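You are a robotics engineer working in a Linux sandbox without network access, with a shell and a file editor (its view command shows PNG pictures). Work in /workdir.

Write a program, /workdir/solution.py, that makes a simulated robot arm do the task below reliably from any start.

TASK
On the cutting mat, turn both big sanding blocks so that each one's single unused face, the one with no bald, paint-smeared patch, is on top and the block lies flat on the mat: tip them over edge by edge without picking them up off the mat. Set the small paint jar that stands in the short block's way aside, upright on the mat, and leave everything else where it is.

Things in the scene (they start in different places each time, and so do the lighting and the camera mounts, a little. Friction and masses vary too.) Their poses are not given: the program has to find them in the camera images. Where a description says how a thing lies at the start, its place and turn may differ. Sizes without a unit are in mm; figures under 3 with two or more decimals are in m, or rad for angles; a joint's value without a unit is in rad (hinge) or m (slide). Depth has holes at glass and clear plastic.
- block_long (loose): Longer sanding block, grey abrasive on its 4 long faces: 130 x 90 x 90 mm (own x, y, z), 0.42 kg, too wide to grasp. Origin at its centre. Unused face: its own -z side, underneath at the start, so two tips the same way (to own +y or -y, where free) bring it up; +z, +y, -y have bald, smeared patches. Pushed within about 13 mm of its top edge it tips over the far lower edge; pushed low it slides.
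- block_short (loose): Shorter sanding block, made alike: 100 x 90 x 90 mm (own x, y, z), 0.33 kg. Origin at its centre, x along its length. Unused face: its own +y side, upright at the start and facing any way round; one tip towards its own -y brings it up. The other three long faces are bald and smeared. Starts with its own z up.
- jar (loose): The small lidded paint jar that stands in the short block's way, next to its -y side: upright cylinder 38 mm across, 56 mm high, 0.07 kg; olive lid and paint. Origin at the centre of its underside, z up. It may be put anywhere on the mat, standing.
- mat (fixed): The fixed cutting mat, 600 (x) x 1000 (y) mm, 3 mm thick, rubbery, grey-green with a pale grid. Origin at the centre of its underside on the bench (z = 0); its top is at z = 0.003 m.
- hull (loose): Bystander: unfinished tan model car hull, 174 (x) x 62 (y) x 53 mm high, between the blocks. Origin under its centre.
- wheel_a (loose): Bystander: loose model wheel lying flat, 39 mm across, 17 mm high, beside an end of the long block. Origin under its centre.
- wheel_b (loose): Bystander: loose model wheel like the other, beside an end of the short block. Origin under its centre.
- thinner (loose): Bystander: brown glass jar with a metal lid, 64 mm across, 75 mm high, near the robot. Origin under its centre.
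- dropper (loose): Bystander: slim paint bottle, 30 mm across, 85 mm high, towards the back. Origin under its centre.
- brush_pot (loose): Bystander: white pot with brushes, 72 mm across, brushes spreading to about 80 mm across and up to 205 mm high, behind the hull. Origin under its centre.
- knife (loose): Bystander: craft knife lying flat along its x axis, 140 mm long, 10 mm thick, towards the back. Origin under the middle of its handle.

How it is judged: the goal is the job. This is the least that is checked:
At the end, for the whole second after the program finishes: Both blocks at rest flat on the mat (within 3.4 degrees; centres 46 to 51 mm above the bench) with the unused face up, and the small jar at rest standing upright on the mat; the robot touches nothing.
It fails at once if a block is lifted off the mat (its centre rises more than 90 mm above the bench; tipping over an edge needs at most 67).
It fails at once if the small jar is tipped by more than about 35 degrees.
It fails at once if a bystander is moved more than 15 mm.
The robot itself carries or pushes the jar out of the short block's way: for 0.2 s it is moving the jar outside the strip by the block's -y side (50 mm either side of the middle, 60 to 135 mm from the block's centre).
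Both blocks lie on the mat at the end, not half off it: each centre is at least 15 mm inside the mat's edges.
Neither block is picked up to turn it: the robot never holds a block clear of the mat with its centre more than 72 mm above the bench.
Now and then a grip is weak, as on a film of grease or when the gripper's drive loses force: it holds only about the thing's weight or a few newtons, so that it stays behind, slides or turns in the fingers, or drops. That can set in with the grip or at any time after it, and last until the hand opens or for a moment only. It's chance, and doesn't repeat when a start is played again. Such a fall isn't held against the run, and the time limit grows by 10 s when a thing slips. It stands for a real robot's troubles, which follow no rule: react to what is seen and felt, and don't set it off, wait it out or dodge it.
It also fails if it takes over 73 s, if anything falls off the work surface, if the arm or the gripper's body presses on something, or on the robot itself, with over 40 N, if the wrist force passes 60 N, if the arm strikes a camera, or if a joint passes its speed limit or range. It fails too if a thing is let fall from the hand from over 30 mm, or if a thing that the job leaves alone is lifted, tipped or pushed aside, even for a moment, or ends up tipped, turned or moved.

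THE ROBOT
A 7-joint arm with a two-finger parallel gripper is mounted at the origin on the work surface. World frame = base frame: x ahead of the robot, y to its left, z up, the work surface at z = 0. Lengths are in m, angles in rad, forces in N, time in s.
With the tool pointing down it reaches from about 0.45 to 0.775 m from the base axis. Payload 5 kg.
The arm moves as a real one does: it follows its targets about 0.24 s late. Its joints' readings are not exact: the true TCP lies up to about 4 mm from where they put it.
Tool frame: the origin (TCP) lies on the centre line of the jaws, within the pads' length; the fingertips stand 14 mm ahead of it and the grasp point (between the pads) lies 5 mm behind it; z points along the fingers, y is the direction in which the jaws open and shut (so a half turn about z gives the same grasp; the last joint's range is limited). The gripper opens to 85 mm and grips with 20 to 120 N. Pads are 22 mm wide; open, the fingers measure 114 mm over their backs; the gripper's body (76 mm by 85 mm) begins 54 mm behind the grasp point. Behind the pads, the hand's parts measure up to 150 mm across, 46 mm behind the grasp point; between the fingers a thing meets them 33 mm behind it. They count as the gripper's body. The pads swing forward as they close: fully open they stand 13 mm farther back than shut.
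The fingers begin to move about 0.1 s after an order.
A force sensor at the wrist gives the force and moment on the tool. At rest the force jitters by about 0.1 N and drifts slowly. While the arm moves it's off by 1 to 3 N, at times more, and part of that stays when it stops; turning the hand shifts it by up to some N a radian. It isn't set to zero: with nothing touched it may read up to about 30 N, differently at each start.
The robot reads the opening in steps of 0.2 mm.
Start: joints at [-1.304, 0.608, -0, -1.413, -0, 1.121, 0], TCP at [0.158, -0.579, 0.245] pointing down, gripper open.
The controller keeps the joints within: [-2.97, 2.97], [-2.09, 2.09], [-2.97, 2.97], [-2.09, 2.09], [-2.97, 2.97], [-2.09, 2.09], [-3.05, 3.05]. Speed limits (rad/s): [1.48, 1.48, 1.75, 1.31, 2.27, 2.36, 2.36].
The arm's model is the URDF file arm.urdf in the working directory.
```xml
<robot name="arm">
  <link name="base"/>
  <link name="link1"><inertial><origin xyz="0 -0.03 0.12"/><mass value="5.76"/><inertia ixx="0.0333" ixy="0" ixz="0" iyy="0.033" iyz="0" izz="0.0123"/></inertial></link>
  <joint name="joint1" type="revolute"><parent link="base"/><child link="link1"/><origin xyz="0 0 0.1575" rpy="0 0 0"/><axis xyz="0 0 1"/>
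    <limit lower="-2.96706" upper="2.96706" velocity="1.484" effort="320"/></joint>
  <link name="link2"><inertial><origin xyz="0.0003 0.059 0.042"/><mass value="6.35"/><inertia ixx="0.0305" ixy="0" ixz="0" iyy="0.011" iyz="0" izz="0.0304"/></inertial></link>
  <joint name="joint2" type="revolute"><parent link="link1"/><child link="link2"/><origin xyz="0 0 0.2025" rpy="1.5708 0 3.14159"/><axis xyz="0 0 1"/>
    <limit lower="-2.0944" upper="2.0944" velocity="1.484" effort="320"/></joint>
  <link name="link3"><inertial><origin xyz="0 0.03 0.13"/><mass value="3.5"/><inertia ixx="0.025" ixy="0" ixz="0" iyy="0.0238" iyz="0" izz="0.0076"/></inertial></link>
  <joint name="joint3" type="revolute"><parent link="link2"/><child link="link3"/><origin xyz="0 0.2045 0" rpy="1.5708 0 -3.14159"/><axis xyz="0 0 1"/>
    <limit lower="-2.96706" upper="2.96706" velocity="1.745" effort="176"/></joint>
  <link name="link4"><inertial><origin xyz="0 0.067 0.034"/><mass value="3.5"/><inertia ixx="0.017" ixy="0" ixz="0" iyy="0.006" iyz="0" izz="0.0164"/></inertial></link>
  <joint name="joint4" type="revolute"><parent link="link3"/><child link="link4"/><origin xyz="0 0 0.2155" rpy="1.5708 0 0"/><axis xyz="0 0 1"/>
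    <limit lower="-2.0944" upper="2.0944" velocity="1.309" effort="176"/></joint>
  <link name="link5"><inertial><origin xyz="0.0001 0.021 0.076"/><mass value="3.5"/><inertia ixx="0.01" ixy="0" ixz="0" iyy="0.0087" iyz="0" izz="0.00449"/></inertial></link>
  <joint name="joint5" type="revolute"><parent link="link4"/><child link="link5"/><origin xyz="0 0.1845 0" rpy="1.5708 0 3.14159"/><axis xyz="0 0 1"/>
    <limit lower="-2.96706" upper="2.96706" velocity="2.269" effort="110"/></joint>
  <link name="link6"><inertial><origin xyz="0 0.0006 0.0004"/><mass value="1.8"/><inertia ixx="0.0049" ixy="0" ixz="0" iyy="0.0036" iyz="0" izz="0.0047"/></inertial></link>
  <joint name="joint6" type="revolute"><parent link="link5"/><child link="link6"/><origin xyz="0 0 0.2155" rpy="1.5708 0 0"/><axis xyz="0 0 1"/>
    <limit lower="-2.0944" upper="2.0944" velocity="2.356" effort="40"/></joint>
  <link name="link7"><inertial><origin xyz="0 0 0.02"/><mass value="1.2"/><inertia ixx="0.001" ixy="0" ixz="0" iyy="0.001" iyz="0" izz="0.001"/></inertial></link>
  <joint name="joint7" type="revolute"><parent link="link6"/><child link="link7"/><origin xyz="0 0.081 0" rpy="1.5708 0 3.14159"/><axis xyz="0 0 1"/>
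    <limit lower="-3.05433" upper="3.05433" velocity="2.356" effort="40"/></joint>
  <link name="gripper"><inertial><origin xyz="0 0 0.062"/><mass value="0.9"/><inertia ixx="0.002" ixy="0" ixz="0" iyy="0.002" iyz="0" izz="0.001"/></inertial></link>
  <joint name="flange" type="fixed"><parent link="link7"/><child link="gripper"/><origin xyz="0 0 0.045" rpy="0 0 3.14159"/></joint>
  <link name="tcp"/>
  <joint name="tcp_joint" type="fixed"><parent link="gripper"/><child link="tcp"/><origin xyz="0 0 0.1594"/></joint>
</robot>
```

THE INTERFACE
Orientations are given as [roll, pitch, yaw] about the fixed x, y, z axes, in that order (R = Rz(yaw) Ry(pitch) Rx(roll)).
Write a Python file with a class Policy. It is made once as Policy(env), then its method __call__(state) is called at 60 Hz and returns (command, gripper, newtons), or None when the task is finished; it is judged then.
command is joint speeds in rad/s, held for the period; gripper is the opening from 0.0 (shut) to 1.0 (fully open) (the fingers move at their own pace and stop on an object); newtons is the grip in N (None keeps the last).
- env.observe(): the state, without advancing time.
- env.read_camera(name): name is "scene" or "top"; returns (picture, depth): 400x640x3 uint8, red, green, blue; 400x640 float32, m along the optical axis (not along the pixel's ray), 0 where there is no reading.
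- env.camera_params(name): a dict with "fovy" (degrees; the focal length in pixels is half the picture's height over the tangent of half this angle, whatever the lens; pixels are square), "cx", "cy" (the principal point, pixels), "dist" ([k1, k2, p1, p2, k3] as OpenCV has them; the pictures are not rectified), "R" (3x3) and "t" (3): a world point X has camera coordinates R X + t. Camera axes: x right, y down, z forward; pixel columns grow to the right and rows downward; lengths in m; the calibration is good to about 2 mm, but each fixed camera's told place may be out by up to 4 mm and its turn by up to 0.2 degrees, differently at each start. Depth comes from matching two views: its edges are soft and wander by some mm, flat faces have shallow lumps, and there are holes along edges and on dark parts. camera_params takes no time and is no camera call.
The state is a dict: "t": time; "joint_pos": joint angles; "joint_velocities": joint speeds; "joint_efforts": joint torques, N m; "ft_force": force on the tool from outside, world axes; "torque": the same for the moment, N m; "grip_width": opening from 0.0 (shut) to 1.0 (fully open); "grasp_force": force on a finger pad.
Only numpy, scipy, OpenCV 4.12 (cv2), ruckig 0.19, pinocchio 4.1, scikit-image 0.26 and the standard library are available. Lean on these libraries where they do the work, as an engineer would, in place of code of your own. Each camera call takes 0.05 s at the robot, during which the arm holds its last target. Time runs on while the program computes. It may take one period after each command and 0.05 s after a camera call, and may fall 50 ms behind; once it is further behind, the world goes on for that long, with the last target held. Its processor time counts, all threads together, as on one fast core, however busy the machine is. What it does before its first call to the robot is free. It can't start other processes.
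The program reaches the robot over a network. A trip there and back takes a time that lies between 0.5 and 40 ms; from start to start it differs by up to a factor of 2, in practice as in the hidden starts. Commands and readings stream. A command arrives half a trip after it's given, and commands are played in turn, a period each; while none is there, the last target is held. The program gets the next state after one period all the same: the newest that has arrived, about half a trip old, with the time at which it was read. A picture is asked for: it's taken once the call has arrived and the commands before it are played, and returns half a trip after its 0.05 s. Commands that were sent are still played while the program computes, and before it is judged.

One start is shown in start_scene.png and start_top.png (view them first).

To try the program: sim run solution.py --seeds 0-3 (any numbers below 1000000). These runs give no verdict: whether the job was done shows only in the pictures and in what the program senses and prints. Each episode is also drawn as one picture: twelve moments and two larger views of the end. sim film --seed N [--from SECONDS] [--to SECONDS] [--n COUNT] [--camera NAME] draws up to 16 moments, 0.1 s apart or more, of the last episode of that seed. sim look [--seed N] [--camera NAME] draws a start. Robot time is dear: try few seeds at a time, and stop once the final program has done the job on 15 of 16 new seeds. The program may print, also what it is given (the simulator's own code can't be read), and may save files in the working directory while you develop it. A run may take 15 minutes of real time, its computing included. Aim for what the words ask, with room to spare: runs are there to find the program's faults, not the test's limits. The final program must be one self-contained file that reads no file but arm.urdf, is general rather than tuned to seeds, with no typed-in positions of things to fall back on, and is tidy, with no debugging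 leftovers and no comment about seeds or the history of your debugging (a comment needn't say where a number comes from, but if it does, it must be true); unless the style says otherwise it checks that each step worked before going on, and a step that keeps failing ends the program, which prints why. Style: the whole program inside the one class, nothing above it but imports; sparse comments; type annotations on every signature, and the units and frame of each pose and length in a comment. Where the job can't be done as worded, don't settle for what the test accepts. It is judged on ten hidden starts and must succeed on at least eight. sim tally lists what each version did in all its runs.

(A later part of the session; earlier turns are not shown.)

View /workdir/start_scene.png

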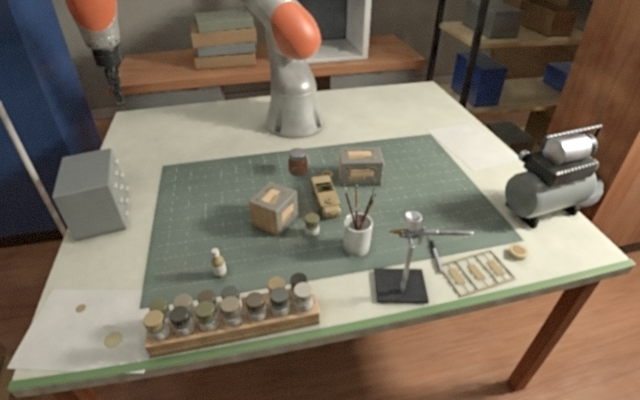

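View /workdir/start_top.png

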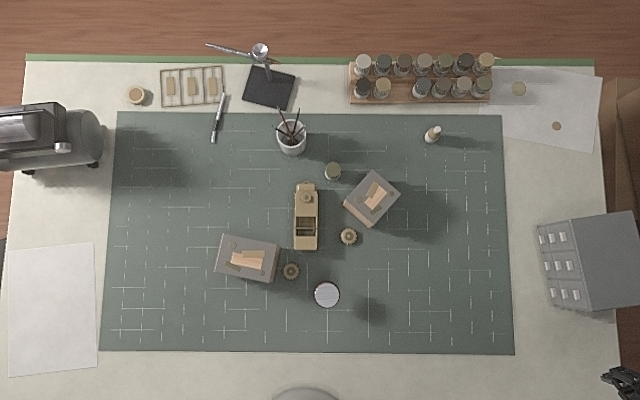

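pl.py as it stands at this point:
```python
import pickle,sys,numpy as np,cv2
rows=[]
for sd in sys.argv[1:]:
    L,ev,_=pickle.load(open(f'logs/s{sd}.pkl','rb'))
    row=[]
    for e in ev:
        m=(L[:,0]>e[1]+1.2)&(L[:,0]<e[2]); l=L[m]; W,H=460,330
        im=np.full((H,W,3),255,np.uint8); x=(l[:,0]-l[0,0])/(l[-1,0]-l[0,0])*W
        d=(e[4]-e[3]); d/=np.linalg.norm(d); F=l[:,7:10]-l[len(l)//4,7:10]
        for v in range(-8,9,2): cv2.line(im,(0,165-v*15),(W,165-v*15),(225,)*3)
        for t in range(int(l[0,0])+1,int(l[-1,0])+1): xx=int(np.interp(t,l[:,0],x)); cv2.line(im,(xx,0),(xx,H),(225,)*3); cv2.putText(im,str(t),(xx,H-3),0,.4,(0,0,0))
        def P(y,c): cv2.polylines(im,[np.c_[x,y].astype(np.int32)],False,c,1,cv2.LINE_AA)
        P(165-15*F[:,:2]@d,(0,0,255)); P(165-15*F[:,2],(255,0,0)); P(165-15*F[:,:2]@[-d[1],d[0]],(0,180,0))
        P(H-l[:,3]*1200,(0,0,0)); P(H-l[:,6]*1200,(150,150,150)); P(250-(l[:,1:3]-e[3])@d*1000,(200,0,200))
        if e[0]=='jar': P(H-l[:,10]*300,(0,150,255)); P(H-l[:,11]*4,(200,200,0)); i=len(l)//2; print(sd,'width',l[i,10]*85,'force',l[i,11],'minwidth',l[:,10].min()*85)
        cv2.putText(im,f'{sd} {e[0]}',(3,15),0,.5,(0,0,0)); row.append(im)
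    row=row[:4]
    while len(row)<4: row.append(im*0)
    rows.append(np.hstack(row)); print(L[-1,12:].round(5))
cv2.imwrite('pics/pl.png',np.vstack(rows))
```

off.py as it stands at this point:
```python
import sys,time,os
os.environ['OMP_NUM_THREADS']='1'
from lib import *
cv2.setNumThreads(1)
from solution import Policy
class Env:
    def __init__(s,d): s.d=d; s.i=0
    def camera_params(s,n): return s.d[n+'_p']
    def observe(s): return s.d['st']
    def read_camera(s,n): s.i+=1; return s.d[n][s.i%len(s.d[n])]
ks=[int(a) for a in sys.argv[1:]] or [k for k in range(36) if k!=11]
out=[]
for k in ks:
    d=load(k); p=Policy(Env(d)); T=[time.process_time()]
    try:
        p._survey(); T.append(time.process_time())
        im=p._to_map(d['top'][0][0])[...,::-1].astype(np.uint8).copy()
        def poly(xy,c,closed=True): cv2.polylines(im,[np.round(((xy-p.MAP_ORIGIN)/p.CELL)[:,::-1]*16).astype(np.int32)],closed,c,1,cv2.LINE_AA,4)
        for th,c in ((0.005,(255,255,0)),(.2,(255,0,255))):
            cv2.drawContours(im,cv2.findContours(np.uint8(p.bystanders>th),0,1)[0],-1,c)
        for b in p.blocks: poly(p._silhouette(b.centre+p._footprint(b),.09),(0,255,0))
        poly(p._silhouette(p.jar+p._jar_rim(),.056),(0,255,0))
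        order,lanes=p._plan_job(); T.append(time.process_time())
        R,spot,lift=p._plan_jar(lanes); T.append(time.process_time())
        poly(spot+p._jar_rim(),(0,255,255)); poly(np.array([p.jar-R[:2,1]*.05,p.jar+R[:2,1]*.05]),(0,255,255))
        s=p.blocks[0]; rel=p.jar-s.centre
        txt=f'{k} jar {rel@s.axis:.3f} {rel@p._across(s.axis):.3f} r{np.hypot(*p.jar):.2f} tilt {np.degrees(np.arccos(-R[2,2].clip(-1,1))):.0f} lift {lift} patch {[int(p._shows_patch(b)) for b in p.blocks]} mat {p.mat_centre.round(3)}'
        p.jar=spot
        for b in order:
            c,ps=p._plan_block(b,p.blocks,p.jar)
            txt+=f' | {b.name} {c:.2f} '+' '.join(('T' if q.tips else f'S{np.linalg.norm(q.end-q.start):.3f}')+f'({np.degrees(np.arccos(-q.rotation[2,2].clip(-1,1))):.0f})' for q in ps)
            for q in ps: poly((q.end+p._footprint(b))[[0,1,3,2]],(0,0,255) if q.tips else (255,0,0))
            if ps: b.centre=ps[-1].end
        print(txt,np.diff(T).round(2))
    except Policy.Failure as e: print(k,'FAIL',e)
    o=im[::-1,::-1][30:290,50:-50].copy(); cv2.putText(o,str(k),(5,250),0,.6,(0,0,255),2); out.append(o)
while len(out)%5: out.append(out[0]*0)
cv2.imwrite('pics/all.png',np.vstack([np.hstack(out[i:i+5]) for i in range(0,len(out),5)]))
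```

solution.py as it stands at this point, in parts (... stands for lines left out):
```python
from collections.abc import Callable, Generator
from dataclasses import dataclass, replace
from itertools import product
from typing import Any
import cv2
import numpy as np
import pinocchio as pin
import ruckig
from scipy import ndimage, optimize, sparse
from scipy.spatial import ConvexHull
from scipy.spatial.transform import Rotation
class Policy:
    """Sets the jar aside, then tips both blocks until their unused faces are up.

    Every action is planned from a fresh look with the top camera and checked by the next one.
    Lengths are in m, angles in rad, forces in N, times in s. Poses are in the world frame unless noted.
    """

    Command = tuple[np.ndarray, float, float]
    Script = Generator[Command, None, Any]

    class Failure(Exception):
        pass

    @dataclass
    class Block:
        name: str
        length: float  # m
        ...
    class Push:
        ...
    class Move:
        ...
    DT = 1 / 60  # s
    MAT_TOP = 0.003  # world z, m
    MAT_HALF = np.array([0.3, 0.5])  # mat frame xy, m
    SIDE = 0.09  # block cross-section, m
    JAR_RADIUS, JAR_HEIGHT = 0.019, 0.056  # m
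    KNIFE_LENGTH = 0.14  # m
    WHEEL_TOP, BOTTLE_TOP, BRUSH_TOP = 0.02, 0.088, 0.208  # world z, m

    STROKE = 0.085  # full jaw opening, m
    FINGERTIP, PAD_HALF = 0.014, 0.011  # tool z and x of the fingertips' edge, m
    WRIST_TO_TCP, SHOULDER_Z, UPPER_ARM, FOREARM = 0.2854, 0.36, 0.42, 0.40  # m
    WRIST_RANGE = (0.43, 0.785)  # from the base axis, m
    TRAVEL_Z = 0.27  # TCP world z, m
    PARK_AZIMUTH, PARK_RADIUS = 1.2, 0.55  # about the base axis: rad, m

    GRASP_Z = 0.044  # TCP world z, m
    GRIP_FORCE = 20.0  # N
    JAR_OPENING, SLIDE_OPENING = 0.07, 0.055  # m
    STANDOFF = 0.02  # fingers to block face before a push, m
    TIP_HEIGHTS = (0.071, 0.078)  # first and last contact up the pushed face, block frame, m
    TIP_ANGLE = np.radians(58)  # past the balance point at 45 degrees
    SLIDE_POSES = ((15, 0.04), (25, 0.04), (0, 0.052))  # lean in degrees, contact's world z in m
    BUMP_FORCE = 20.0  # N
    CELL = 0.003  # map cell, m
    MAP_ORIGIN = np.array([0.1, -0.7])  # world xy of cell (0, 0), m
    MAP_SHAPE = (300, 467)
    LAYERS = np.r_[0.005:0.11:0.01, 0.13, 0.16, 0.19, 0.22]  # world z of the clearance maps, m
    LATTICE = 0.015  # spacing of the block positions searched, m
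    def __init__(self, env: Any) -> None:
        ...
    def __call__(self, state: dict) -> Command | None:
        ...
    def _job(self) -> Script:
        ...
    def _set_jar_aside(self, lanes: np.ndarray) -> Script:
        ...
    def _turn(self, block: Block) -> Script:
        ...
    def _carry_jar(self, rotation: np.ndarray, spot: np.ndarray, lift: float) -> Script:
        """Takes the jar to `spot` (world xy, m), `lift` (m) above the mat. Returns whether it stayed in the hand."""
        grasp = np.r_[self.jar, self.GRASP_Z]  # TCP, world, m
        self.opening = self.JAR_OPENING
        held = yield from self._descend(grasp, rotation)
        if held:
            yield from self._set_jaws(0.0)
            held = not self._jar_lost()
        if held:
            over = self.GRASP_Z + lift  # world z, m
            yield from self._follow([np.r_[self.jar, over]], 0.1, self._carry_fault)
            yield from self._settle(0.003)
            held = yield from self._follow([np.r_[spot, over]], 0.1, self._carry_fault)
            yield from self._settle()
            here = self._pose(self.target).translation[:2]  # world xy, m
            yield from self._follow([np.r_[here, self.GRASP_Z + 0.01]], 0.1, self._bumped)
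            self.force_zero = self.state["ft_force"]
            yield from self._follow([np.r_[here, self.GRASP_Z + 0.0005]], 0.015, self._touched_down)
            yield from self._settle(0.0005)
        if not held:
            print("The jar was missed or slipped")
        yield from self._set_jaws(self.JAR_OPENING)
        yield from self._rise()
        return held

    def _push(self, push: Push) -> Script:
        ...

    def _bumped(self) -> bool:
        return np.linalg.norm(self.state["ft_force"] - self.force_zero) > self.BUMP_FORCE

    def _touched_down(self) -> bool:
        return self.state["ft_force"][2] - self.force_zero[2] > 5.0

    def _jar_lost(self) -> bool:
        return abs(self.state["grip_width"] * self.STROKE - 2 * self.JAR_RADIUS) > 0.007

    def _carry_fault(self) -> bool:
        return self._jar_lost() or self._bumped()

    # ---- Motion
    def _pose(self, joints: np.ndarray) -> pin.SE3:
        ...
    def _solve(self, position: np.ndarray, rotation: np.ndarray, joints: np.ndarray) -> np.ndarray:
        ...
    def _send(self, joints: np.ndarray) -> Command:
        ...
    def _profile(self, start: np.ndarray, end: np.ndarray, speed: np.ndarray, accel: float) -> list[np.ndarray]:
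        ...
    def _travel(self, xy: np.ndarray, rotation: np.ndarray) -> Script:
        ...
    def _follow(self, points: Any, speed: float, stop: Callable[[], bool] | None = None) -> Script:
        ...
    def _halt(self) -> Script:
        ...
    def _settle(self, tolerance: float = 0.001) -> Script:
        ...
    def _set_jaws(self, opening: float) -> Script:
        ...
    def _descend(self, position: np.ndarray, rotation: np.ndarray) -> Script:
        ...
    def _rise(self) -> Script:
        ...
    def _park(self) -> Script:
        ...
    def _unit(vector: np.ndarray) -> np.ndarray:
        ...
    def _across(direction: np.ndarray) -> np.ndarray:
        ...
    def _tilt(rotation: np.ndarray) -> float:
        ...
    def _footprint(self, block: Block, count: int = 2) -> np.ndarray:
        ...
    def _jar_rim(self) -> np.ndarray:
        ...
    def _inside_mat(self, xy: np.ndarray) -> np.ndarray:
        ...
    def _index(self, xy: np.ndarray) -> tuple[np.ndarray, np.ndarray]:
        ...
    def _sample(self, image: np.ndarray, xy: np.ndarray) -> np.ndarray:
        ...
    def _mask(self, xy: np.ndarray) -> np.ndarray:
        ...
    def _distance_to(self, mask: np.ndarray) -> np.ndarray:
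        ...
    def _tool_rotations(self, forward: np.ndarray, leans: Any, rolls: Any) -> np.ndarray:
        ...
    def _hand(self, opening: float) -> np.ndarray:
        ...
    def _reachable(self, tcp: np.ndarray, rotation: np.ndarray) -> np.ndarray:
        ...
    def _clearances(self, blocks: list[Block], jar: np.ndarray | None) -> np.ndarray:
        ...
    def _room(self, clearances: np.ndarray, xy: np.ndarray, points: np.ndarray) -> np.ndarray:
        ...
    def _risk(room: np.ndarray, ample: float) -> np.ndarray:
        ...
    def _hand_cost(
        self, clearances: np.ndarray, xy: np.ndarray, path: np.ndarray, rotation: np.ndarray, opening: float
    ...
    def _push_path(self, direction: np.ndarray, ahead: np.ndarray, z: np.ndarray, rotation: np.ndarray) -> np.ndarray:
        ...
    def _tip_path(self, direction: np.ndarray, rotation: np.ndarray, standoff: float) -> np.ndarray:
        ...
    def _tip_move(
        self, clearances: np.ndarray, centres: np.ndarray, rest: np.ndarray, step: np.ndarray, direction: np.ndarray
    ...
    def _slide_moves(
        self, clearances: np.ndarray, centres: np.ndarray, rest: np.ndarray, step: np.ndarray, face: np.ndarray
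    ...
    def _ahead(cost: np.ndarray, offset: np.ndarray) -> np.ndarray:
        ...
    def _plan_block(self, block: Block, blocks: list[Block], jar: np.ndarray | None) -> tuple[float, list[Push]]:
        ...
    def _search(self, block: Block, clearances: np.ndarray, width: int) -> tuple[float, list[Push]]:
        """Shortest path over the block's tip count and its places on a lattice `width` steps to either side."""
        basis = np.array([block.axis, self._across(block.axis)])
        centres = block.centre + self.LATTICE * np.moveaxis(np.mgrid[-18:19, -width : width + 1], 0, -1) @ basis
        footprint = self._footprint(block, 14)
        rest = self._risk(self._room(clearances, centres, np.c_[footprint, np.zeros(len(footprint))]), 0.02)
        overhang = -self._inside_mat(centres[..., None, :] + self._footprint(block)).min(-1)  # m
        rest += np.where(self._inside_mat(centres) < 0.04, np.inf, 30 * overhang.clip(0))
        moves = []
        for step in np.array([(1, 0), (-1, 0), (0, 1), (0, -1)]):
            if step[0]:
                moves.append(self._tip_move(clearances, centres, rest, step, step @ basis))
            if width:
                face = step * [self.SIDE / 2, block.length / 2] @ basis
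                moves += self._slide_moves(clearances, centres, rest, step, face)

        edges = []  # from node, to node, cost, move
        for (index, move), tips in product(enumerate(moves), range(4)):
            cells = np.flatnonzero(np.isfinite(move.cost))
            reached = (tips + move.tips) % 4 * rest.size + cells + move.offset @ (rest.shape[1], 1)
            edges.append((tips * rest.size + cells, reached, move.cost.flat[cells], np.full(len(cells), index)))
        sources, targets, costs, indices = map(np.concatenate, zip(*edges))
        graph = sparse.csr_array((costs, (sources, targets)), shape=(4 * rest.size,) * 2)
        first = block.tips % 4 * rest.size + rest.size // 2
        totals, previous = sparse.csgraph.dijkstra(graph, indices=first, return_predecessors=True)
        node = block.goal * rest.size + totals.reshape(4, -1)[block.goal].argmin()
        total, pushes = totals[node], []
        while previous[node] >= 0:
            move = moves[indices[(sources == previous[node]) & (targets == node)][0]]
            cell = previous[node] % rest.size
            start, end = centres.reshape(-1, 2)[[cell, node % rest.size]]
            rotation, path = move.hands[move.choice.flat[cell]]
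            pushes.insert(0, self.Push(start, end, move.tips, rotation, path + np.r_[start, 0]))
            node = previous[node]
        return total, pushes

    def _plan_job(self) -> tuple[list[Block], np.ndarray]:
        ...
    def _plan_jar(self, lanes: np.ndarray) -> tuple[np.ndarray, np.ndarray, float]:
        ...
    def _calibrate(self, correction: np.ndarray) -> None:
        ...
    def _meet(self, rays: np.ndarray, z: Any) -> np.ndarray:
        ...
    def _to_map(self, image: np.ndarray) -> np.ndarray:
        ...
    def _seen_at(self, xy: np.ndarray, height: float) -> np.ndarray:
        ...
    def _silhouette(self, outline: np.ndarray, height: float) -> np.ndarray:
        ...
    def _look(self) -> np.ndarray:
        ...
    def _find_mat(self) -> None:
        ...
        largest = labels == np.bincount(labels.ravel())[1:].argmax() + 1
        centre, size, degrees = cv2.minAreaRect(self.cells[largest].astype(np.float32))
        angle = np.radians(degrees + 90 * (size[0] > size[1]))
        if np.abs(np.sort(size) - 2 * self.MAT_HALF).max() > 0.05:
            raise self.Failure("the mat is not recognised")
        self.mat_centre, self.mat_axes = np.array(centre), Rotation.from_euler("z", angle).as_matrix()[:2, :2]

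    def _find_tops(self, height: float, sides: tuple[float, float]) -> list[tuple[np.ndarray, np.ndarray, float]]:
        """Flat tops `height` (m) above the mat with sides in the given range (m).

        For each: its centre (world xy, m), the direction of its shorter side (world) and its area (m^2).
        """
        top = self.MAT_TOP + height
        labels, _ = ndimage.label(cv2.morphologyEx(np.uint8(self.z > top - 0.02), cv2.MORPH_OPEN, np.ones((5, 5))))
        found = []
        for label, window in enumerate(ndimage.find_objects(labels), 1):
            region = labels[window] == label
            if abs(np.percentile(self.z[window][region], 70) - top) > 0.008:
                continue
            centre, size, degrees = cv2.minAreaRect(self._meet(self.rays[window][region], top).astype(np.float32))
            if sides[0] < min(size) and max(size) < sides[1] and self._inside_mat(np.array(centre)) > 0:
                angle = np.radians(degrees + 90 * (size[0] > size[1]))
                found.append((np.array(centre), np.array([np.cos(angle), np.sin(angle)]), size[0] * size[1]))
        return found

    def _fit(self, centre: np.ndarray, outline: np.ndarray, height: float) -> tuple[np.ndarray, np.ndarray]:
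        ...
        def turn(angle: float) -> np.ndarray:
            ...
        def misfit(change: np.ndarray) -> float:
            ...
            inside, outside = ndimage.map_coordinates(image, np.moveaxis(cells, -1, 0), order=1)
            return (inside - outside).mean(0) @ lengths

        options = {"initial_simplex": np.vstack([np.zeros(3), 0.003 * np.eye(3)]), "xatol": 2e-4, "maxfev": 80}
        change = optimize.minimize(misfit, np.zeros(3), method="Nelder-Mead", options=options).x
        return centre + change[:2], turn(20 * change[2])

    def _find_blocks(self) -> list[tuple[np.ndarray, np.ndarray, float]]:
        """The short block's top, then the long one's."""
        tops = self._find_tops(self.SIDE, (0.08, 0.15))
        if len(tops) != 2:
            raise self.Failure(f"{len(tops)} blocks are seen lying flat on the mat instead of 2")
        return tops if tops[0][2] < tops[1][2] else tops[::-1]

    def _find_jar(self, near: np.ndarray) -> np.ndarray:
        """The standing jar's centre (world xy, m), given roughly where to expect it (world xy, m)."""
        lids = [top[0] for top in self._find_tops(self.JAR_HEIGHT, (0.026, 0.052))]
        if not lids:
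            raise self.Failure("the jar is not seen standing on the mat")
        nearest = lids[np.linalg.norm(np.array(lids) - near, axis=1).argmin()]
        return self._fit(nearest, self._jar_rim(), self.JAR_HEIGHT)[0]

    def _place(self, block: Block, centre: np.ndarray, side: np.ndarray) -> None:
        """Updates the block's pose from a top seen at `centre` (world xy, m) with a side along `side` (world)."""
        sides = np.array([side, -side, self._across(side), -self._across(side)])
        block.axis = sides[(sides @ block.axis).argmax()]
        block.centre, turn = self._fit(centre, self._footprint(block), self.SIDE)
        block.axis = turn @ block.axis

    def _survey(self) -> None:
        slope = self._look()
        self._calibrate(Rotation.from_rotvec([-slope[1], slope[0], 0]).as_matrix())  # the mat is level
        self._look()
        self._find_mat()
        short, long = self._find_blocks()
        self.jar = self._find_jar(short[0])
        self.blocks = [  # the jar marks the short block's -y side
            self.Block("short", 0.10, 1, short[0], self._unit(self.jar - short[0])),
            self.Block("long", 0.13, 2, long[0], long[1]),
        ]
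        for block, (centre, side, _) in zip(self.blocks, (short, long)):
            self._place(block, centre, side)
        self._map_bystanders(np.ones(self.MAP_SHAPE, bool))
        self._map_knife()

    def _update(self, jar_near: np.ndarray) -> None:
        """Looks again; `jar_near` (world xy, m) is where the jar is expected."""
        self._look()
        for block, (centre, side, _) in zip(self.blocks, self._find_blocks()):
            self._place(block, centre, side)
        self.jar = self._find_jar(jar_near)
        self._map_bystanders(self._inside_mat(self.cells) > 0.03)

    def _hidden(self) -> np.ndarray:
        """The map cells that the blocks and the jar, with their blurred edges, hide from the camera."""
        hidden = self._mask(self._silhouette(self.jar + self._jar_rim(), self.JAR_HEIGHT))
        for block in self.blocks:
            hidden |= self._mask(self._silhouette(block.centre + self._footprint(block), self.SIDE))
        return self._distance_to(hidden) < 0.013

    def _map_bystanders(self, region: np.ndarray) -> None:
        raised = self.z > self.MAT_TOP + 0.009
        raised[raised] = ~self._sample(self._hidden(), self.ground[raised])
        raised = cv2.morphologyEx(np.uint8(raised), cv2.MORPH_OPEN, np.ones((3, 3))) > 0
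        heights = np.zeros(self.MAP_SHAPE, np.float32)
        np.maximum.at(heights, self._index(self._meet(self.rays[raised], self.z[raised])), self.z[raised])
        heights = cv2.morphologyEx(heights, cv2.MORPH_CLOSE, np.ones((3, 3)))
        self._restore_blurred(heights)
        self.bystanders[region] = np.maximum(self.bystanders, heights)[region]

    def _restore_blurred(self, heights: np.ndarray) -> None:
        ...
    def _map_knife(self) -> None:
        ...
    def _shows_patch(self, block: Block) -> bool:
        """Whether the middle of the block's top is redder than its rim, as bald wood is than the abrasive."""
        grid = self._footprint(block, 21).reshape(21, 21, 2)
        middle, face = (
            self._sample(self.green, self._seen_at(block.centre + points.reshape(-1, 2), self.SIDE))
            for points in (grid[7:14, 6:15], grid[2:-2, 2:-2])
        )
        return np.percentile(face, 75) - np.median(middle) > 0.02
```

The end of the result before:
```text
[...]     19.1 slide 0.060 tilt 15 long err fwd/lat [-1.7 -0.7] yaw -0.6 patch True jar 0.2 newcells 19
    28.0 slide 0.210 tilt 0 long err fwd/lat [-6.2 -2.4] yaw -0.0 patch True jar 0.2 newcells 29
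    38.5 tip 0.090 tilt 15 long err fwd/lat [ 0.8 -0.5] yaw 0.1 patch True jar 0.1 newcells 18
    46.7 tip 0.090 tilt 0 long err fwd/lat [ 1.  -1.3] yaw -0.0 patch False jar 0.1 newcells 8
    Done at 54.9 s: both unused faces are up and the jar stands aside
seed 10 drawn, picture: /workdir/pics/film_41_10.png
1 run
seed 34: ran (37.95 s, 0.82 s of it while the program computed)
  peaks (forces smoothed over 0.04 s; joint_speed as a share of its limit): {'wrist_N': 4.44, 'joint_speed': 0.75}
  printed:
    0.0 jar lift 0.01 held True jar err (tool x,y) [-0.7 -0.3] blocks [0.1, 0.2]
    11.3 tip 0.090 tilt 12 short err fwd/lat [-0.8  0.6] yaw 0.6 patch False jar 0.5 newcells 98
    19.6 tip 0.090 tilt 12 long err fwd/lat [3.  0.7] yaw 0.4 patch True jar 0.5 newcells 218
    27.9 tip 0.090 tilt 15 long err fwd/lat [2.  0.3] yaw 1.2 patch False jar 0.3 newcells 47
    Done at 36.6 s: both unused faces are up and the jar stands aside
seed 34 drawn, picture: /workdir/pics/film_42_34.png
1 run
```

```bash
cd /workdir; cat >> tail.py <<'E'
    def _survey(s):
        super()._survey(); s.imgs.append((s.green,s.z,s.bystanders.copy()))
E
cat > df.py <<'E'
import pickle,sys,numpy as np,cv2
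out=[]
for sd in sys.argv[1:]:
    L,ev,I=pickle.load(open(f'logs/s{sd}.pkl','rb'))
    a,b=[np.clip(230+I[i][0]*4500,0,255) for i in (0,-1)]
    im=np.dstack([a,a,b]).astype(np.uint8)
    im[(I[-1][2]>0)&(I[0][2]==0)]=(0,200,0)
    im=cv2.resize(im[::-1,::-1][40:280,55:-55].copy(),None,fx=1.3,fy=1.3); cv2.putText(im,sd,(5,300),0,.7,(255,0,0),2); out.append(im)
while len(out)%4: out.append(out[0]*0)
cv2.imwrite('pics/df.png',np.vstack([np.hstack(out[i:i+4]) for i in range(0,len(out),4)]))
E
python df.py 19 20 10 34; sim film --seed 19 --from 22.5 --to 26.5 --n 12
```

View /workdir/pics/df.png

View /workdir/pics/film_41_10.png

```text
picture: /workdir/pics/part_1_19.png
```

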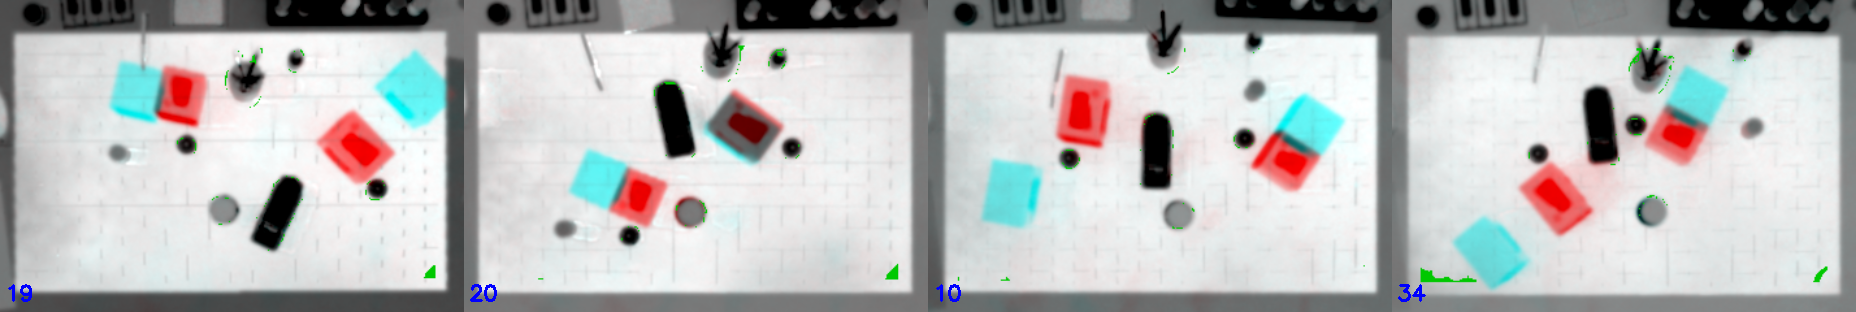

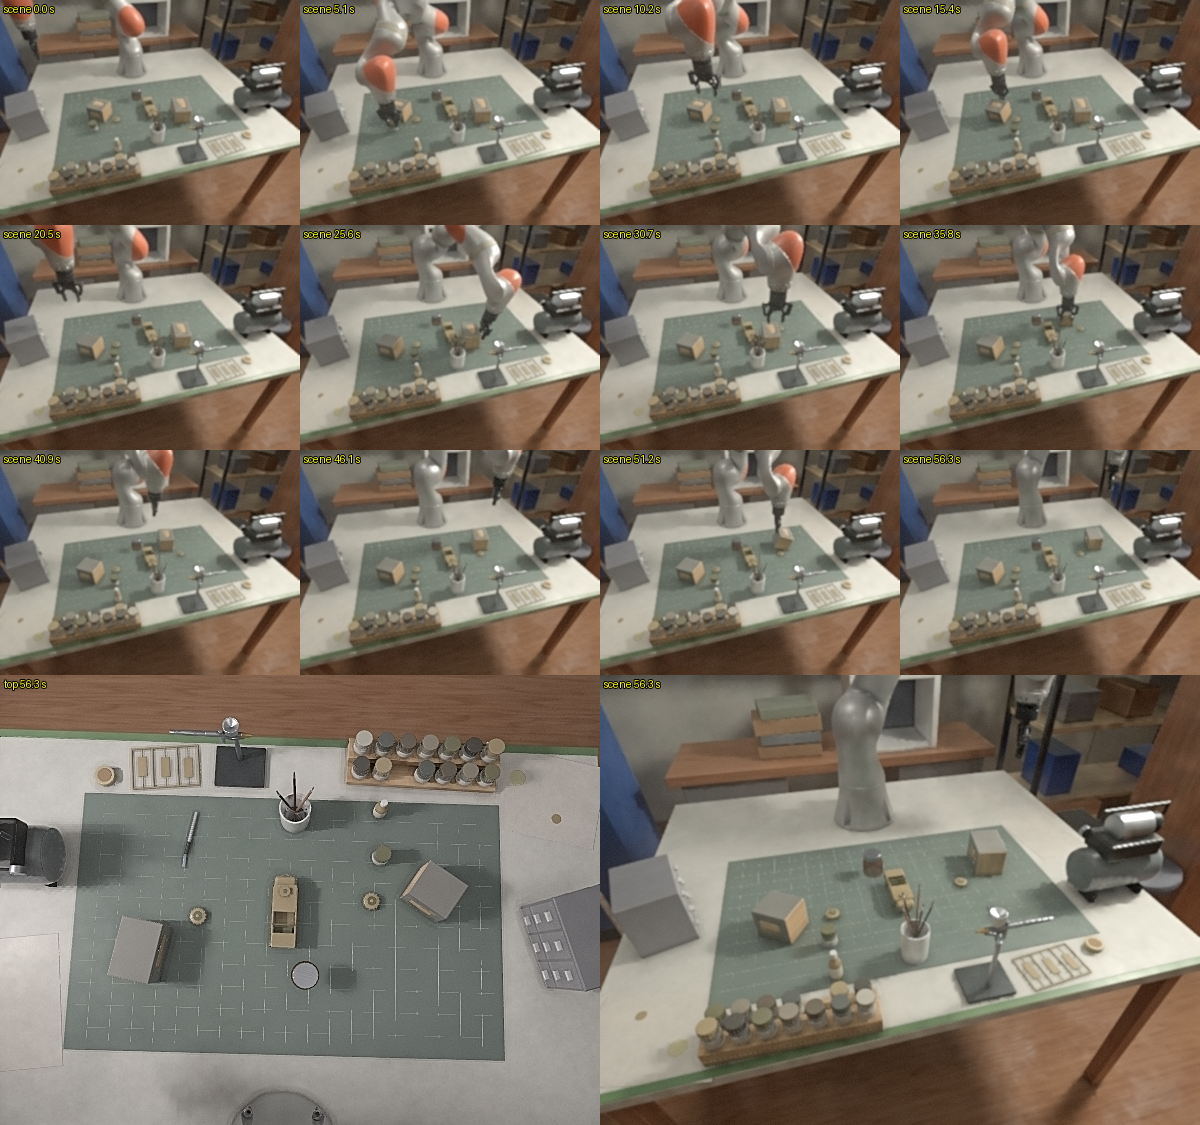

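```bash
cd /workdir; cat > e5.py <<'E'
exec(open('ed.py').read())
rep('''    def _map_bystanders(self, region: np.ndarray) -> None:
        raised = self.z > self.MAT_TOP + 0.009
''','''    def _map_bystanders(self, margin: float) -> None:
        """Adds what is seen up to `margin` (m) outside the mat, but for the blocks, the jar and the arm."""
        raised = (self.z > self.MAT_TOP + 0.009) & (self.z < 0.3)
        raised[raised] = self._inside_mat(self.ground[raised]) > -margin
''')
rep("self.bystanders[region] = np.maximum(self.bystanders, heights)[region]","self.bystanders = np.maximum(self.bystanders, heights)")
rep("self._map_bystanders(np.ones(self.MAP_SHAPE, bool))","self._map_bystanders(np.inf)")
rep("self._map_bystanders(self._inside_mat(self.cells) > 0.03)","self._map_bystanders(-0.01)")
rep('''    def _find_tops(self, height: float, sides: tuple[float, float]) -> list[tuple[np.ndarray, np.ndarray, float]]:
        """Flat tops `height` (m) above the mat with sides in the given range (m).
''','''    def _find_tops(self, height: float, band: float, sides: tuple[float, float]) -> list[Top]:
        """Flat tops within `band` (m) of `height` (m) above the mat, with sides in the given range (m).
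''')
rep('''        labels, _ = ndimage.label(cv2.morphologyEx(np.uint8(self.z > top - 0.02), cv2.MORPH_OPEN, np.ones((5, 5))))
''','''        level = np.uint8(np.abs(self.z - top) < band)
        labels, _ = ndimage.label(cv2.morphologyEx(level, cv2.MORPH_OPEN, np.ones((5, 5))))
''')
rep("self._find_tops(self.SIDE, (0.08, 0.15))","self._find_tops(self.SIDE, 0.012, (0.07, 0.15))")
rep("self._find_tops(self.JAR_HEIGHT, (0.026, 0.052))","self._find_tops(self.JAR_HEIGHT, 0.018, (0.024, 0.052))")
rep("def _find_blocks(self) -> list[tuple[np.ndarray, np.ndarray, float]]:","def _find_blocks(self) -> list[Top]:")
rep('''

        For each: its centre (world xy, m), the direction of its shorter side (world) and its area (m^2).
        """''','"""')
rep('''    Script = Generator[Command, None, Any]
''','''    Script = Generator[Command, None, Any]
    Top = tuple[np.ndarray, np.ndarray, float]  # centre (world xy, m), direction of the shorter side (world), area (m^2)
''')
open('solution.py','w').write(s)
E
python e5.py; cat > o4.py <<'E'
exec(open('off.py').read().split('ks=')[0])
for k in [k for k in range(36) if k!=11]:
    p=Policy(Env(load(k))); p._survey()
    t=''
    for c,_,a in p._find_tops(.056,.018,(.015,.06)):
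        pts=c+p._jar_rim()*.5
        t+=f" [{'JAR' if np.linalg.norm(c-p.jar)<.01 else '---'} {np.sqrt(a)*1000:.0f} g{np.median(p._sample(p.green,p._seen_at(pts,.056))):.3f} d{np.linalg.norm(c-p.jar)*1000:.1f}]"
    pt=[]
    for b in p.blocks:
        grid=p._footprint(b,21).reshape(21,21,2)
        m,f=(p._sample(p.green,p._seen_at(b.centre+q.reshape(-1,2),.09)) for q in (grid[7:14,6:15],grid[2:-2,2:-2])); pt.append(np.percentile(f,75)-np.median(m))
    print(k,np.round([x[2]*1e3 for x in p._find_blocks()],1),np.round(pt,3),(p.bystanders[30:240,60:400]>.2).sum(),t)
rng=np.random.default_rng(0); lo=[]; 
def rnd():
    while 1:
        xy=rng.uniform([.22,-.45],[.78,.45]); a=rng.uniform(0,7); R=p._tool_rotations(np.array([np.cos(a),np.sin(a)]),[rng.choice([0,0,24,-30,30,12])],[rng.choice([0,15,-15])])[0]
        if p._reachable(np.r_[xy,.044],R) : return xy,R
bad=0
for i in range(300):
    xy,R=rnd(); p.target=np.array([rng.choice([-1.2,1.2]),.5,0,-1.5,0,1.14,0]); q=p.target
    for _ in p._travel(.55*np.array([np.cos(q[0]),np.sin(q[0])]),p._tool_rotations(np.array([np.cos(q[0]),np.sin(q[0])]),[0],[0])[0]): pass
    try:
        z=[]
        for _ in p._travel(xy,R):
            M=p._pose(p.target); z.append((p._hand(.07)@M.rotation.T+M.translation)[:,2].min())
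        lo.append(min(z))
        for _ in p._follow([np.r_[xy,.044]],.2): pass
    except Policy.Failure as e: bad+=1; print(e,R[:,2],p.target.round(2))
print(np.percentile(lo,[0,5,50]),bad)
E
export OMP_NUM_THREADS=1 OPENBLAS_NUM_THREADS=1; python o4.py
```

```text
0 [ 8.4 11.4] [0.049 0.039] 662  [--- 17 g-0.043 d343.3] [JAR 31 g-0.030 d0.3]
1 [ 8.7 11.3] [0.031 0.04 ] 763  [--- 23 g-0.050 d539.0] [JAR 32 g-0.030 d5.7]
2 [ 8.6 11.4] [0.037 0.037] 934  [--- 19 g-0.054 d217.5] [JAR 33 g-0.030 d2.1]
3 [ 8.5 11. ] [0.045 0.04 ] 903  [--- 22 g-0.045 d247.0] [--- 28 g-0.059 d261.0] [JAR 33 g-0.029 d3.0]
4 [ 8.7 11.7] [0.031 0.038] 681  [--- 21 g-0.050 d455.3] [JAR 35 g-0.029 d4.5]
5 [ 8.6 11.7] [0.034 0.041] 870  [--- 23 g-0.055 d295.7] [--- 17 g-0.037 d190.8] [JAR 35 g-0.027 d3.7]
6 [ 8.8 11.1] [0.038 0.042] 840  [--- 20 g-0.048 d577.1] [--- 25 g-0.068 d295.7] [JAR 31 g-0.028 d6.7]
7 [ 8.2 11. ] [0.036 0.047] 942  [--- 21 g-0.048 d199.7] [JAR 32 g-0.029 d3.4]
8 [ 8.5 11.4] [0.04  0.044] 798  [--- 18 g-0.027 d307.6] [--- 18 g-0.046 d313.2] [JAR 31 g-0.031 d2.3]
9 [ 8.9 11.4] [0.034 0.044] 756  [--- 19 g-0.050 d196.6] [JAR 33 g-0.028 d4.0]
10 [ 8.9 11.6] [0.039 0.045] 796  [--- 18 g-0.049 d268.4] [JAR 35 g-0.032 d2.9]
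12 [ 8.6 11.5] [0.037 0.041] 906  [--- 21 g-0.049 d626.0] [JAR 34 g-0.029 d4.8]
13 [ 8.7 11.2] [0.037 0.039] 944  [--- 19 g-0.046 d623.3] [JAR 34 g-0.026 d3.9]
14 [ 8.8 11.7] [0.027 0.034] 730  [--- 25 g-0.044 d679.4] [JAR 34 g-0.030 d4.2]
15 [ 9.  11.2] [0.036 0.036] 746  [--- 24 g-0.040 d286.4] [JAR 29 g-0.025 d3.2]
16 [ 8.8 12. ] [0.029 0.042] 739  [--- 16 g-0.043 d354.9] [--- 20 g-0.048 d477.2] [JAR 33 g-0.028 d5.4]
17 [ 8.5 11.5] [0.038 0.037] 706  [--- 21 g-0.041 d517.3] [--- 21 g-0.043 d320.5] [JAR 33 g-0.029 d3.2]
18 [ 8.8 10.9] [0.029 0.036] 861  [--- 21 g-0.054 d208.4] [--- 19 g-0.045 d339.3] [JAR 35 g-0.029 d4.5]
19 [ 8.1 11.1] [0.04  0.041] 818  [--- 19 g-0.039 d365.9] [--- 29 g-0.052 d251.0] [JAR 33 g-0.026 d1.8]
20 [ 8.5 11.4] [0.039 0.04 ] 855  [--- 16 g-0.042 d477.5] [JAR 30 g-0.030 d3.5]
21 [ 8.5 11.9] [0.039 0.04 ] 881  [--- 26 g-0.056 d288.8] [--- 24 g-0.039 d274.7] [JAR 33 g-0.026 d2.8]
22 [ 8.5 11.3] [0.031 0.033] 787  [--- 21 g-0.043 d512.1] [--- 19 g-0.059 d289.0] [JAR 35 g-0.030 d5.0]
23 [ 8.7 11.7] [0.036 0.035] 848  [--- 19 g-0.043 d502.2] [--- 30 g-0.067 d605.9] [JAR 34 g-0.031 d4.9]
24 [ 8.7 11.3] [0.027 0.036] 637  [--- 19 g-0.047 d658.1] [JAR 34 g-0.028 d3.8]
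25 [ 8.7 11.1] [0.041 0.038] 819  [--- 21 g-0.035 d234.5] [--- 23 g-0.044 d213.9] [JAR 33 g-0.027 d3.4]
26 [ 8.3 11.4] [0.04  0.037] 860  [--- 25 g-0.047 d103.1] [--- 25 g-0.046 d124.9] [JAR 32 g-0.029 d5.3]
27 [ 9.3 11.2] [0.033 0.038] 685  [--- 23 g-0.051 d585.4] [JAR 32 g-0.030 d2.4]
28 [ 8.7 11.2] [0.032 0.033] 739  [--- 26 g-0.063 d445.2] [--- 20 g-0.040 d275.6] [JAR 34 g-0.031 d4.8]
29 [ 8.4 11. ] [0.035 0.041] 884  [--- 22 g-0.047 d387.2] [JAR 33 g-0.029 d2.6]
30 [ 9.  11.6] [0.033 0.037] 859  [--- 22 g-0.039 d229.9] [--- 27 g-0.063 d233.0] [JAR 33 g-0.030 d2.0]
31 [ 8.7 11. ] [0.033 0.039] 964  [--- 22 g-0.046 d705.5] [JAR 35 g-0.029 d3.6]
32 [ 8.8 11.8] [0.033 0.039] 904  [--- 21 g-0.044 d364.0] [JAR 33 g-0.028 d6.2]
33 [ 9.1 11.4] [0.041 0.038] 953  [--- 24 g-0.045 d581.2] [JAR 35 g-0.028 d3.5]
34 [ 8.3 11.3] [0.038 0.038] 924  [--- 22 g-0.045 d145.0] [JAR 33 g-0.028 d4.9]
35 [ 8.8 11.2] [0.04  0.032] 701  [--- 26 g-0.043 d261.5] [--- 22 g-0.048 d435.5] [JAR 33 g-0.025 d3.8]
[0.22894902 0.23226353 0.24262047] 0
```

```bash
cd /workdir; cat > o5.py <<'E'
exec(open('off.py').read().split('ks=')[0])
out=[]
for k in (1,6,12,13,16,22,26,32):
    d=load(k); p=Policy(Env(d)); p._survey()
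    c=min((t[0] for t in p._find_tops(.056,.018,(.024,.052))),key=lambda c:np.linalg.norm(c-p.jar))
    i,j=p._index(p._seen_at(p.jar[None],.028)[0]); col=[]
    for im in (p._to_map(np.mean([f[0] for f in d['top']],0))[...,::-1]*1.5,np.dstack([230+p.green*4500]*3)):
        im=cv2.resize(im[i-14:i+14,j-14:j+14].clip(0,255).astype(np.uint8),None,fx=8,fy=8,interpolation=2)
        def poly(xy,c): cv2.polylines(im,[np.round((((xy-p.MAP_ORIGIN)/p.CELL-[i-14,j-14]+.5)*8)[:,::-1]).astype(np.int32)],True,c,1,cv2.LINE_AA)
        poly(p._silhouette(p.jar+p._jar_rim(),.056),(0,255,0)); poly(p._seen_at(c+p._jar_rim(),.056),(0,0,255)); col.append(im)
    out.append(np.vstack(col))
cv2.imwrite('pics/all.png',np.hstack(out))
E
python o5.py
```

View /workdir/pics/all.png

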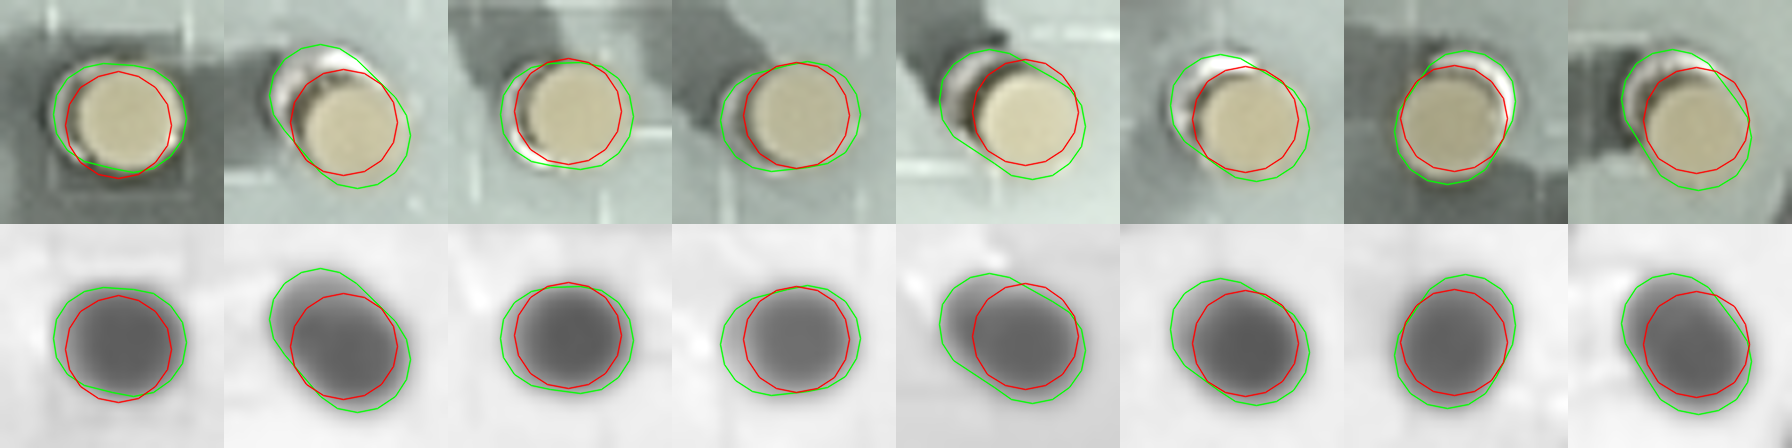

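```bash
cd /workdir; cat > e6.py <<'E'
exec(open('ed.py').read())
a=s.index("        lids = [top[0]"); b=s.index("    def _place(")
s=s[:a]+'''        lids, doubts = [], []
        for centre, _, area in self._find_tops(self.JAR_HEIGHT, 0.018, (0.024, 0.052)):
            if self._sample(self.bystanders, centre) < self.JAR_HEIGHT / 2:
                # Parts of the hull and the dropper are as high, but smaller and redder than the olive lid.
                colour = self._sample(self.green, self._seen_at(centre + self._jar_rim() / 2, self.JAR_HEIGHT))
                lids.append(centre)
                doubts.append(np.linalg.norm(centre - near) / 0.1 - np.sqrt(area) / 0.005 - np.median(colour) / 0.005)
        if not lids:
            raise self.Failure("the jar is not seen standing on the mat")
        return self._fit(lids[np.argmin(doubts)], self._jar_rim(), self.JAR_HEIGHT)[0]

'''+s[b:]
rep("TRAVEL_Z = 0.27","TRAVEL_Z = 0.28")
rep("np.median(middle) > 0.02","np.median(middle) > 0.015")
rep('''    def _jar_lost(self) -> bool:
        return abs(self.state["grip_width"] * self.STROKE - 2 * self.JAR_RADIUS) > 0.007''','''    def _grip_failed(self) -> bool:
        misfit = abs(self.state["grip_width"] * self.STROKE - 2 * self.JAR_RADIUS)  # m
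        return misfit > 0.007 or self.state["grasp_force"] < 0.3 * self.GRIP_FORCE''')
s=s.replace("_jar_lost","_grip_failed")
rep('''            yield from self._follow([np.r_[self.jar, over]], 0.1, self._carry_fault)
            yield from self._settle(0.003)
            held = yield from self._follow([np.r_[spot, over]], 0.1, self._carry_fault)
            yield from self._settle()
''','''            for xy in (self.jar, spot):
                held = held and (yield from self._follow([np.r_[xy, over]], 0.1, self._carry_fault))
                yield from self._settle(0.002)
''')
rep('''            yield from self._follow([np.r_[here, self.GRASP_Z + 0.01]], 0.1, self._bumped)
''','''            if self._pose(self.target).translation[2] > self.GRASP_Z + 0.02:
                yield from self._follow([np.r_[here, self.GRASP_Z + 0.015]], 0.08, self._bumped)
''')
rep('''The jar was missed or slipped''','''The grip on the jar failed''')
rep('''        graph = sparse''','''        if block.goal == 1:  # three tips the other way are a last resort
            costs = costs + 1.0 * np.array([move.tips < 0 for move in moves])[indices]
        graph = sparse''')
open('solution.py','w').write(s)
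E
python e6.py; export OMP_NUM_THREADS=1 OPENBLAS_NUM_THREADS=1; python off.py | cut -c1-200 | awk '{$3="";$4=""; print}' | sed 's/patch.*mat [^]]*]//' 
cat > inj1.py <<'E'
B2=Policy
class Policy(B2):
    n=0; first=True
    def _grip_failed(s): return False if 0<s.n<60 and s.MODE==0 else super()._grip_failed()
    def __call__(s,st):
        r=super().__call__(st)
        if r and (s.n or (st['grasp_force']>10 and np.linalg.norm(s._pose(s.target).translation[:2]-s.jar)>.03)):
            s.n+=1
            if s.n<(12 if s.MODE==0 else 40): r=(r[0],.55,r[2])
        return r
    def _push(s,p):
        if s.MODE==1 and s.first: s.first=False; p.path=p.path[:7]
        yield from super()._push(p)
E
for m in 0 1; do (cat solution.py tail.py inj1.py; echo "Policy.MODE=$m") > inj.py; sim run inj.py --seeds $((14+m)) | grep -v KEY; done
```

```text
0 jar   r0.43 tilt 10 lift 0.01  | short 1.00 T(0) | long 2.00 T(0) T(0) [0.54 0.16 0.18]
1 jar   r0.47 tilt 0 lift 0.01  | short 1.00 T(0) | long 2.00 T(0) T(0) [0.59 0.15 0.16]
2 jar   r0.53 tilt 0 lift 0.01  | short 1.00 T(0) | long 2.00 T(0) T(0) [0.53 0.13 0.18]
3 jar   r0.54 tilt 10 lift 0.01  | short 1.98 T(15) | long 2.00 T(0) T(0) [0.6 0.14 0.18]
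4 jar   r0.65 tilt 0 lift 0.01  | short 1.82 T(0) | long 2.00 T(0) T(0) [0.66 0.14 0.22]
5 jar   r0.58 tilt 0 lift 0.01  | short 1.00 T(0) | long 2.01 T(0) T(0) [0.62 0.15 0.19]
6 jar   r0.72 tilt 0 lift 0.01  | short 1.00 T(0) | long 2.16 T(15) T(0) [0.66 0.16 0.16]
7 jar   r0.66 tilt 0 lift 0.01  | short 1.00 T(0) | long 2.16 T(0) T(15) [0.64 0.15 0.18]
8 jar   r0.46 tilt 0 lift 0.01  | short 1.29 T(0) | long 2.26 T(15) T(0) [0.64 0.14 0.18]
9 jar   r0.68 tilt 0 lift 0.01  | short 1.00 T(0) | long 8.14 S0.045(15) S0.210(15) T(15) T(10) [0.65 0.66 0.17]
10 jar   r0.52 tilt 0 lift 0.01  | short 1.00 T(0) | long 2.32 T(15) T(10) [0.63 0.12 0.11]
12 jar   r0.45 tilt 0 lift 0.01  | short 1.00 T(0) | long 2.00 T(0) T(0) [0.61 0.14 0.15]
13 jar   r0.44 tilt 0 lift 0.01  | short 1.00 T(0) | long 2.00 T(0) T(0) [0.6 0.16 0.15]
14 jar   r0.54 tilt 0 lift 0.01  | short 1.00 T(0) | long 2.00 T(0) T(0) [0.6 0.13 0.16]
15 jar   r0.46 tilt 30 lift 0.01  | short 1.00 T(0) | long 2.10 T(10) T(0) [0.61 0.15 0.17]
16 jar   r0.65 tilt 0 lift 0.01  | short 1.00 T(0) | long 2.00 T(0) T(0) [0.62 0.11 0.18]
17 jar   r0.59 tilt 0 lift 0.01  | short 1.00 T(0) | long 2.01 T(0) T(0) [0.61 0.15 0.18]
18 jar   r0.66 tilt 0 lift 0.01  | short 2.44 S0.015(15) T(0) | long 3.78 S0.060(15) T(10) T(0) [0.61 0.9 0.17]
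19 jar   r0.68 tilt 0 lift 0.01  | short 5.17 S0.015(0) T(25) | long 2.00 T(0) T(0) [0.61 0.71 0.17]
20 jar   r0.52 tilt 0 lift 0.01  | short 3.30 T(15) | long 6.24 S0.075(15) T(0) S0.090(0) T(0) [0.6 0.87 0.19]
21 jar   r0.48 tilt 0 lift 0.01  | short 1.00 T(0) | long 3.48 S0.030(15) T(0) T(0) [0.58 0.66 0.17]
22 jar   r0.60 tilt 0 lift 0.01  | short 1.10 T(10) | long 2.13 T(0) T(12) [0.55 0.14 0.16]
23 jar   r0.47 tilt 0 lift 0.01  | short 1.00 T(0) | long 2.00 T(0) T(0) [0.59 0.11 0.24]
24 jar   r0.44 tilt 0 lift 0.01  | short 1.00 T(0) | long 3.48 T(0) S0.030(0) T(0) [0.54 0.55 0.19]
25 jar   r0.54 tilt 10 lift 0.01  | short 1.50 T(18) | long 2.19 T(18) T(0) [0.48 0.14 0.21]
26 jar   r0.65 tilt 10 lift 0.01  | short 1.00 T(0) | long 2.00 T(0) T(0) [0.44 0.11 0.13]
27 jar   r0.48 tilt 0 lift 0.01  | short 1.00 T(0) | long 2.32 T(25) T(0) [0.53 0.13 0.13]
28 jar   r0.47 tilt 0 lift 0.01  | short 1.00 T(0) | long 2.00 T(0) T(0) [0.52 0.19 0.18]
29 jar   r0.43 tilt 20 lift 0.01  | short 1.00 T(0) | long 2.00 T(0) T(0) [0.5 0.11 0.11]
30 jar   r0.55 tilt 0 lift 0.01  | short 1.82 T(0) | long 2.00 T(0) T(0) [0.55 0.14 0.18]
31 jar   r0.54 tilt 0 lift 0.01  | short 1.00 T(0) | long 2.10 T(10) T(0) [0.67 0.28 0.27]
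32 jar   r0.70 tilt 0 lift 0.01  | short 1.00 T(0) | long 2.79 T(10) T(0) [0.59 0.13 0.17]
33 jar   r0.55 tilt 0 lift 0.01  | short 1.00 T(0) | long 2.00 T(0) T(0) [0.83 0.15 0.18]
34 jar   r0.68 tilt 30 lift 0.01  | short 1.14 T(12) | long 2.28 T(12) T(15) [0.73 0.26 0.27]
35 jar   r0.56 tilt 0 lift 0.01  | short 1.10 T(10) | long 2.00 T(0) T(0) [0.48 0.11 0.21]
seed 14: ran (36.98 s, 0.69 s of it while the program computed)
  peaks (forces smoothed over 0.04 s; joint_speed as a share of its limit): {'wrist_N': 26.16, 'joint_speed': 0.75}
  printed:
    0.0 jar lift 0.01 held True jar err (tool x,y) [ 1.9 -9. ] blocks [0.7, 0.6]
    11.0 tip 0.090 tilt 0 short err fwd/lat [4.2 1. ] yaw 0.2 patch False jar 1.0 newcells 24
    18.6 tip 0.090 tilt 0 long err fwd/lat [3.9 1.8] yaw 0.4 patch True jar 0.2 newcells 65
    27.2 tip 0.090 tilt 0 long err fwd/lat [3.3 0.4] yaw -0.2 patch False jar 0.4 newcells 23
    Done at 35.7 s: both unused faces are up and the jar stands aside
seed 14 drawn, picture: /workdir/pics/film_43_14.png
1 run
seed 15: ran (54.53 s, 1.11 s of it while the program computed)
  peaks (forces smoothed over 0.04 s; joint_speed as a share of its limit): {'wrist_N': 14.03, 'joint_speed': 0.75}
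  printed:
    The grip on the jar failed
    0.0 jar lift 0.01 held False jar err (tool x,y) [ -32.9 -137.4] blocks [0.1, 0.4]
    The jar is still in the way
    10.0 jar lift 0.01 held True jar err (tool x,y) [-0.1  4.3] blocks [0.4, 0.2]
    20.5 tip 0.090 tilt 0 short err fwd/lat [-89.2  -0.2] yaw 0.3 patch True jar 0.2 newcells 79
    The short block did not go where it was pushed
    27.7 tip 0.090 tilt 0 short err fwd/lat [1.  0.7] yaw 0.6 patch False jar 0.5 newcells 47
    36.4 tip 0.090 tilt 10 long err fwd/lat [ 3.2 -1.2] yaw -1.1 patch True jar 0.1 newcells 24
    44.9 tip 0.090 tilt 0 long err fwd/lat [4.3 0.3] yaw 0.2 patch False jar 0.1 newcells 21
    Done at 53.2 s: both unused faces are up and the jar stands aside
seed 15 drawn, picture: /workdir/pics/film_44_15.png
1 run
```

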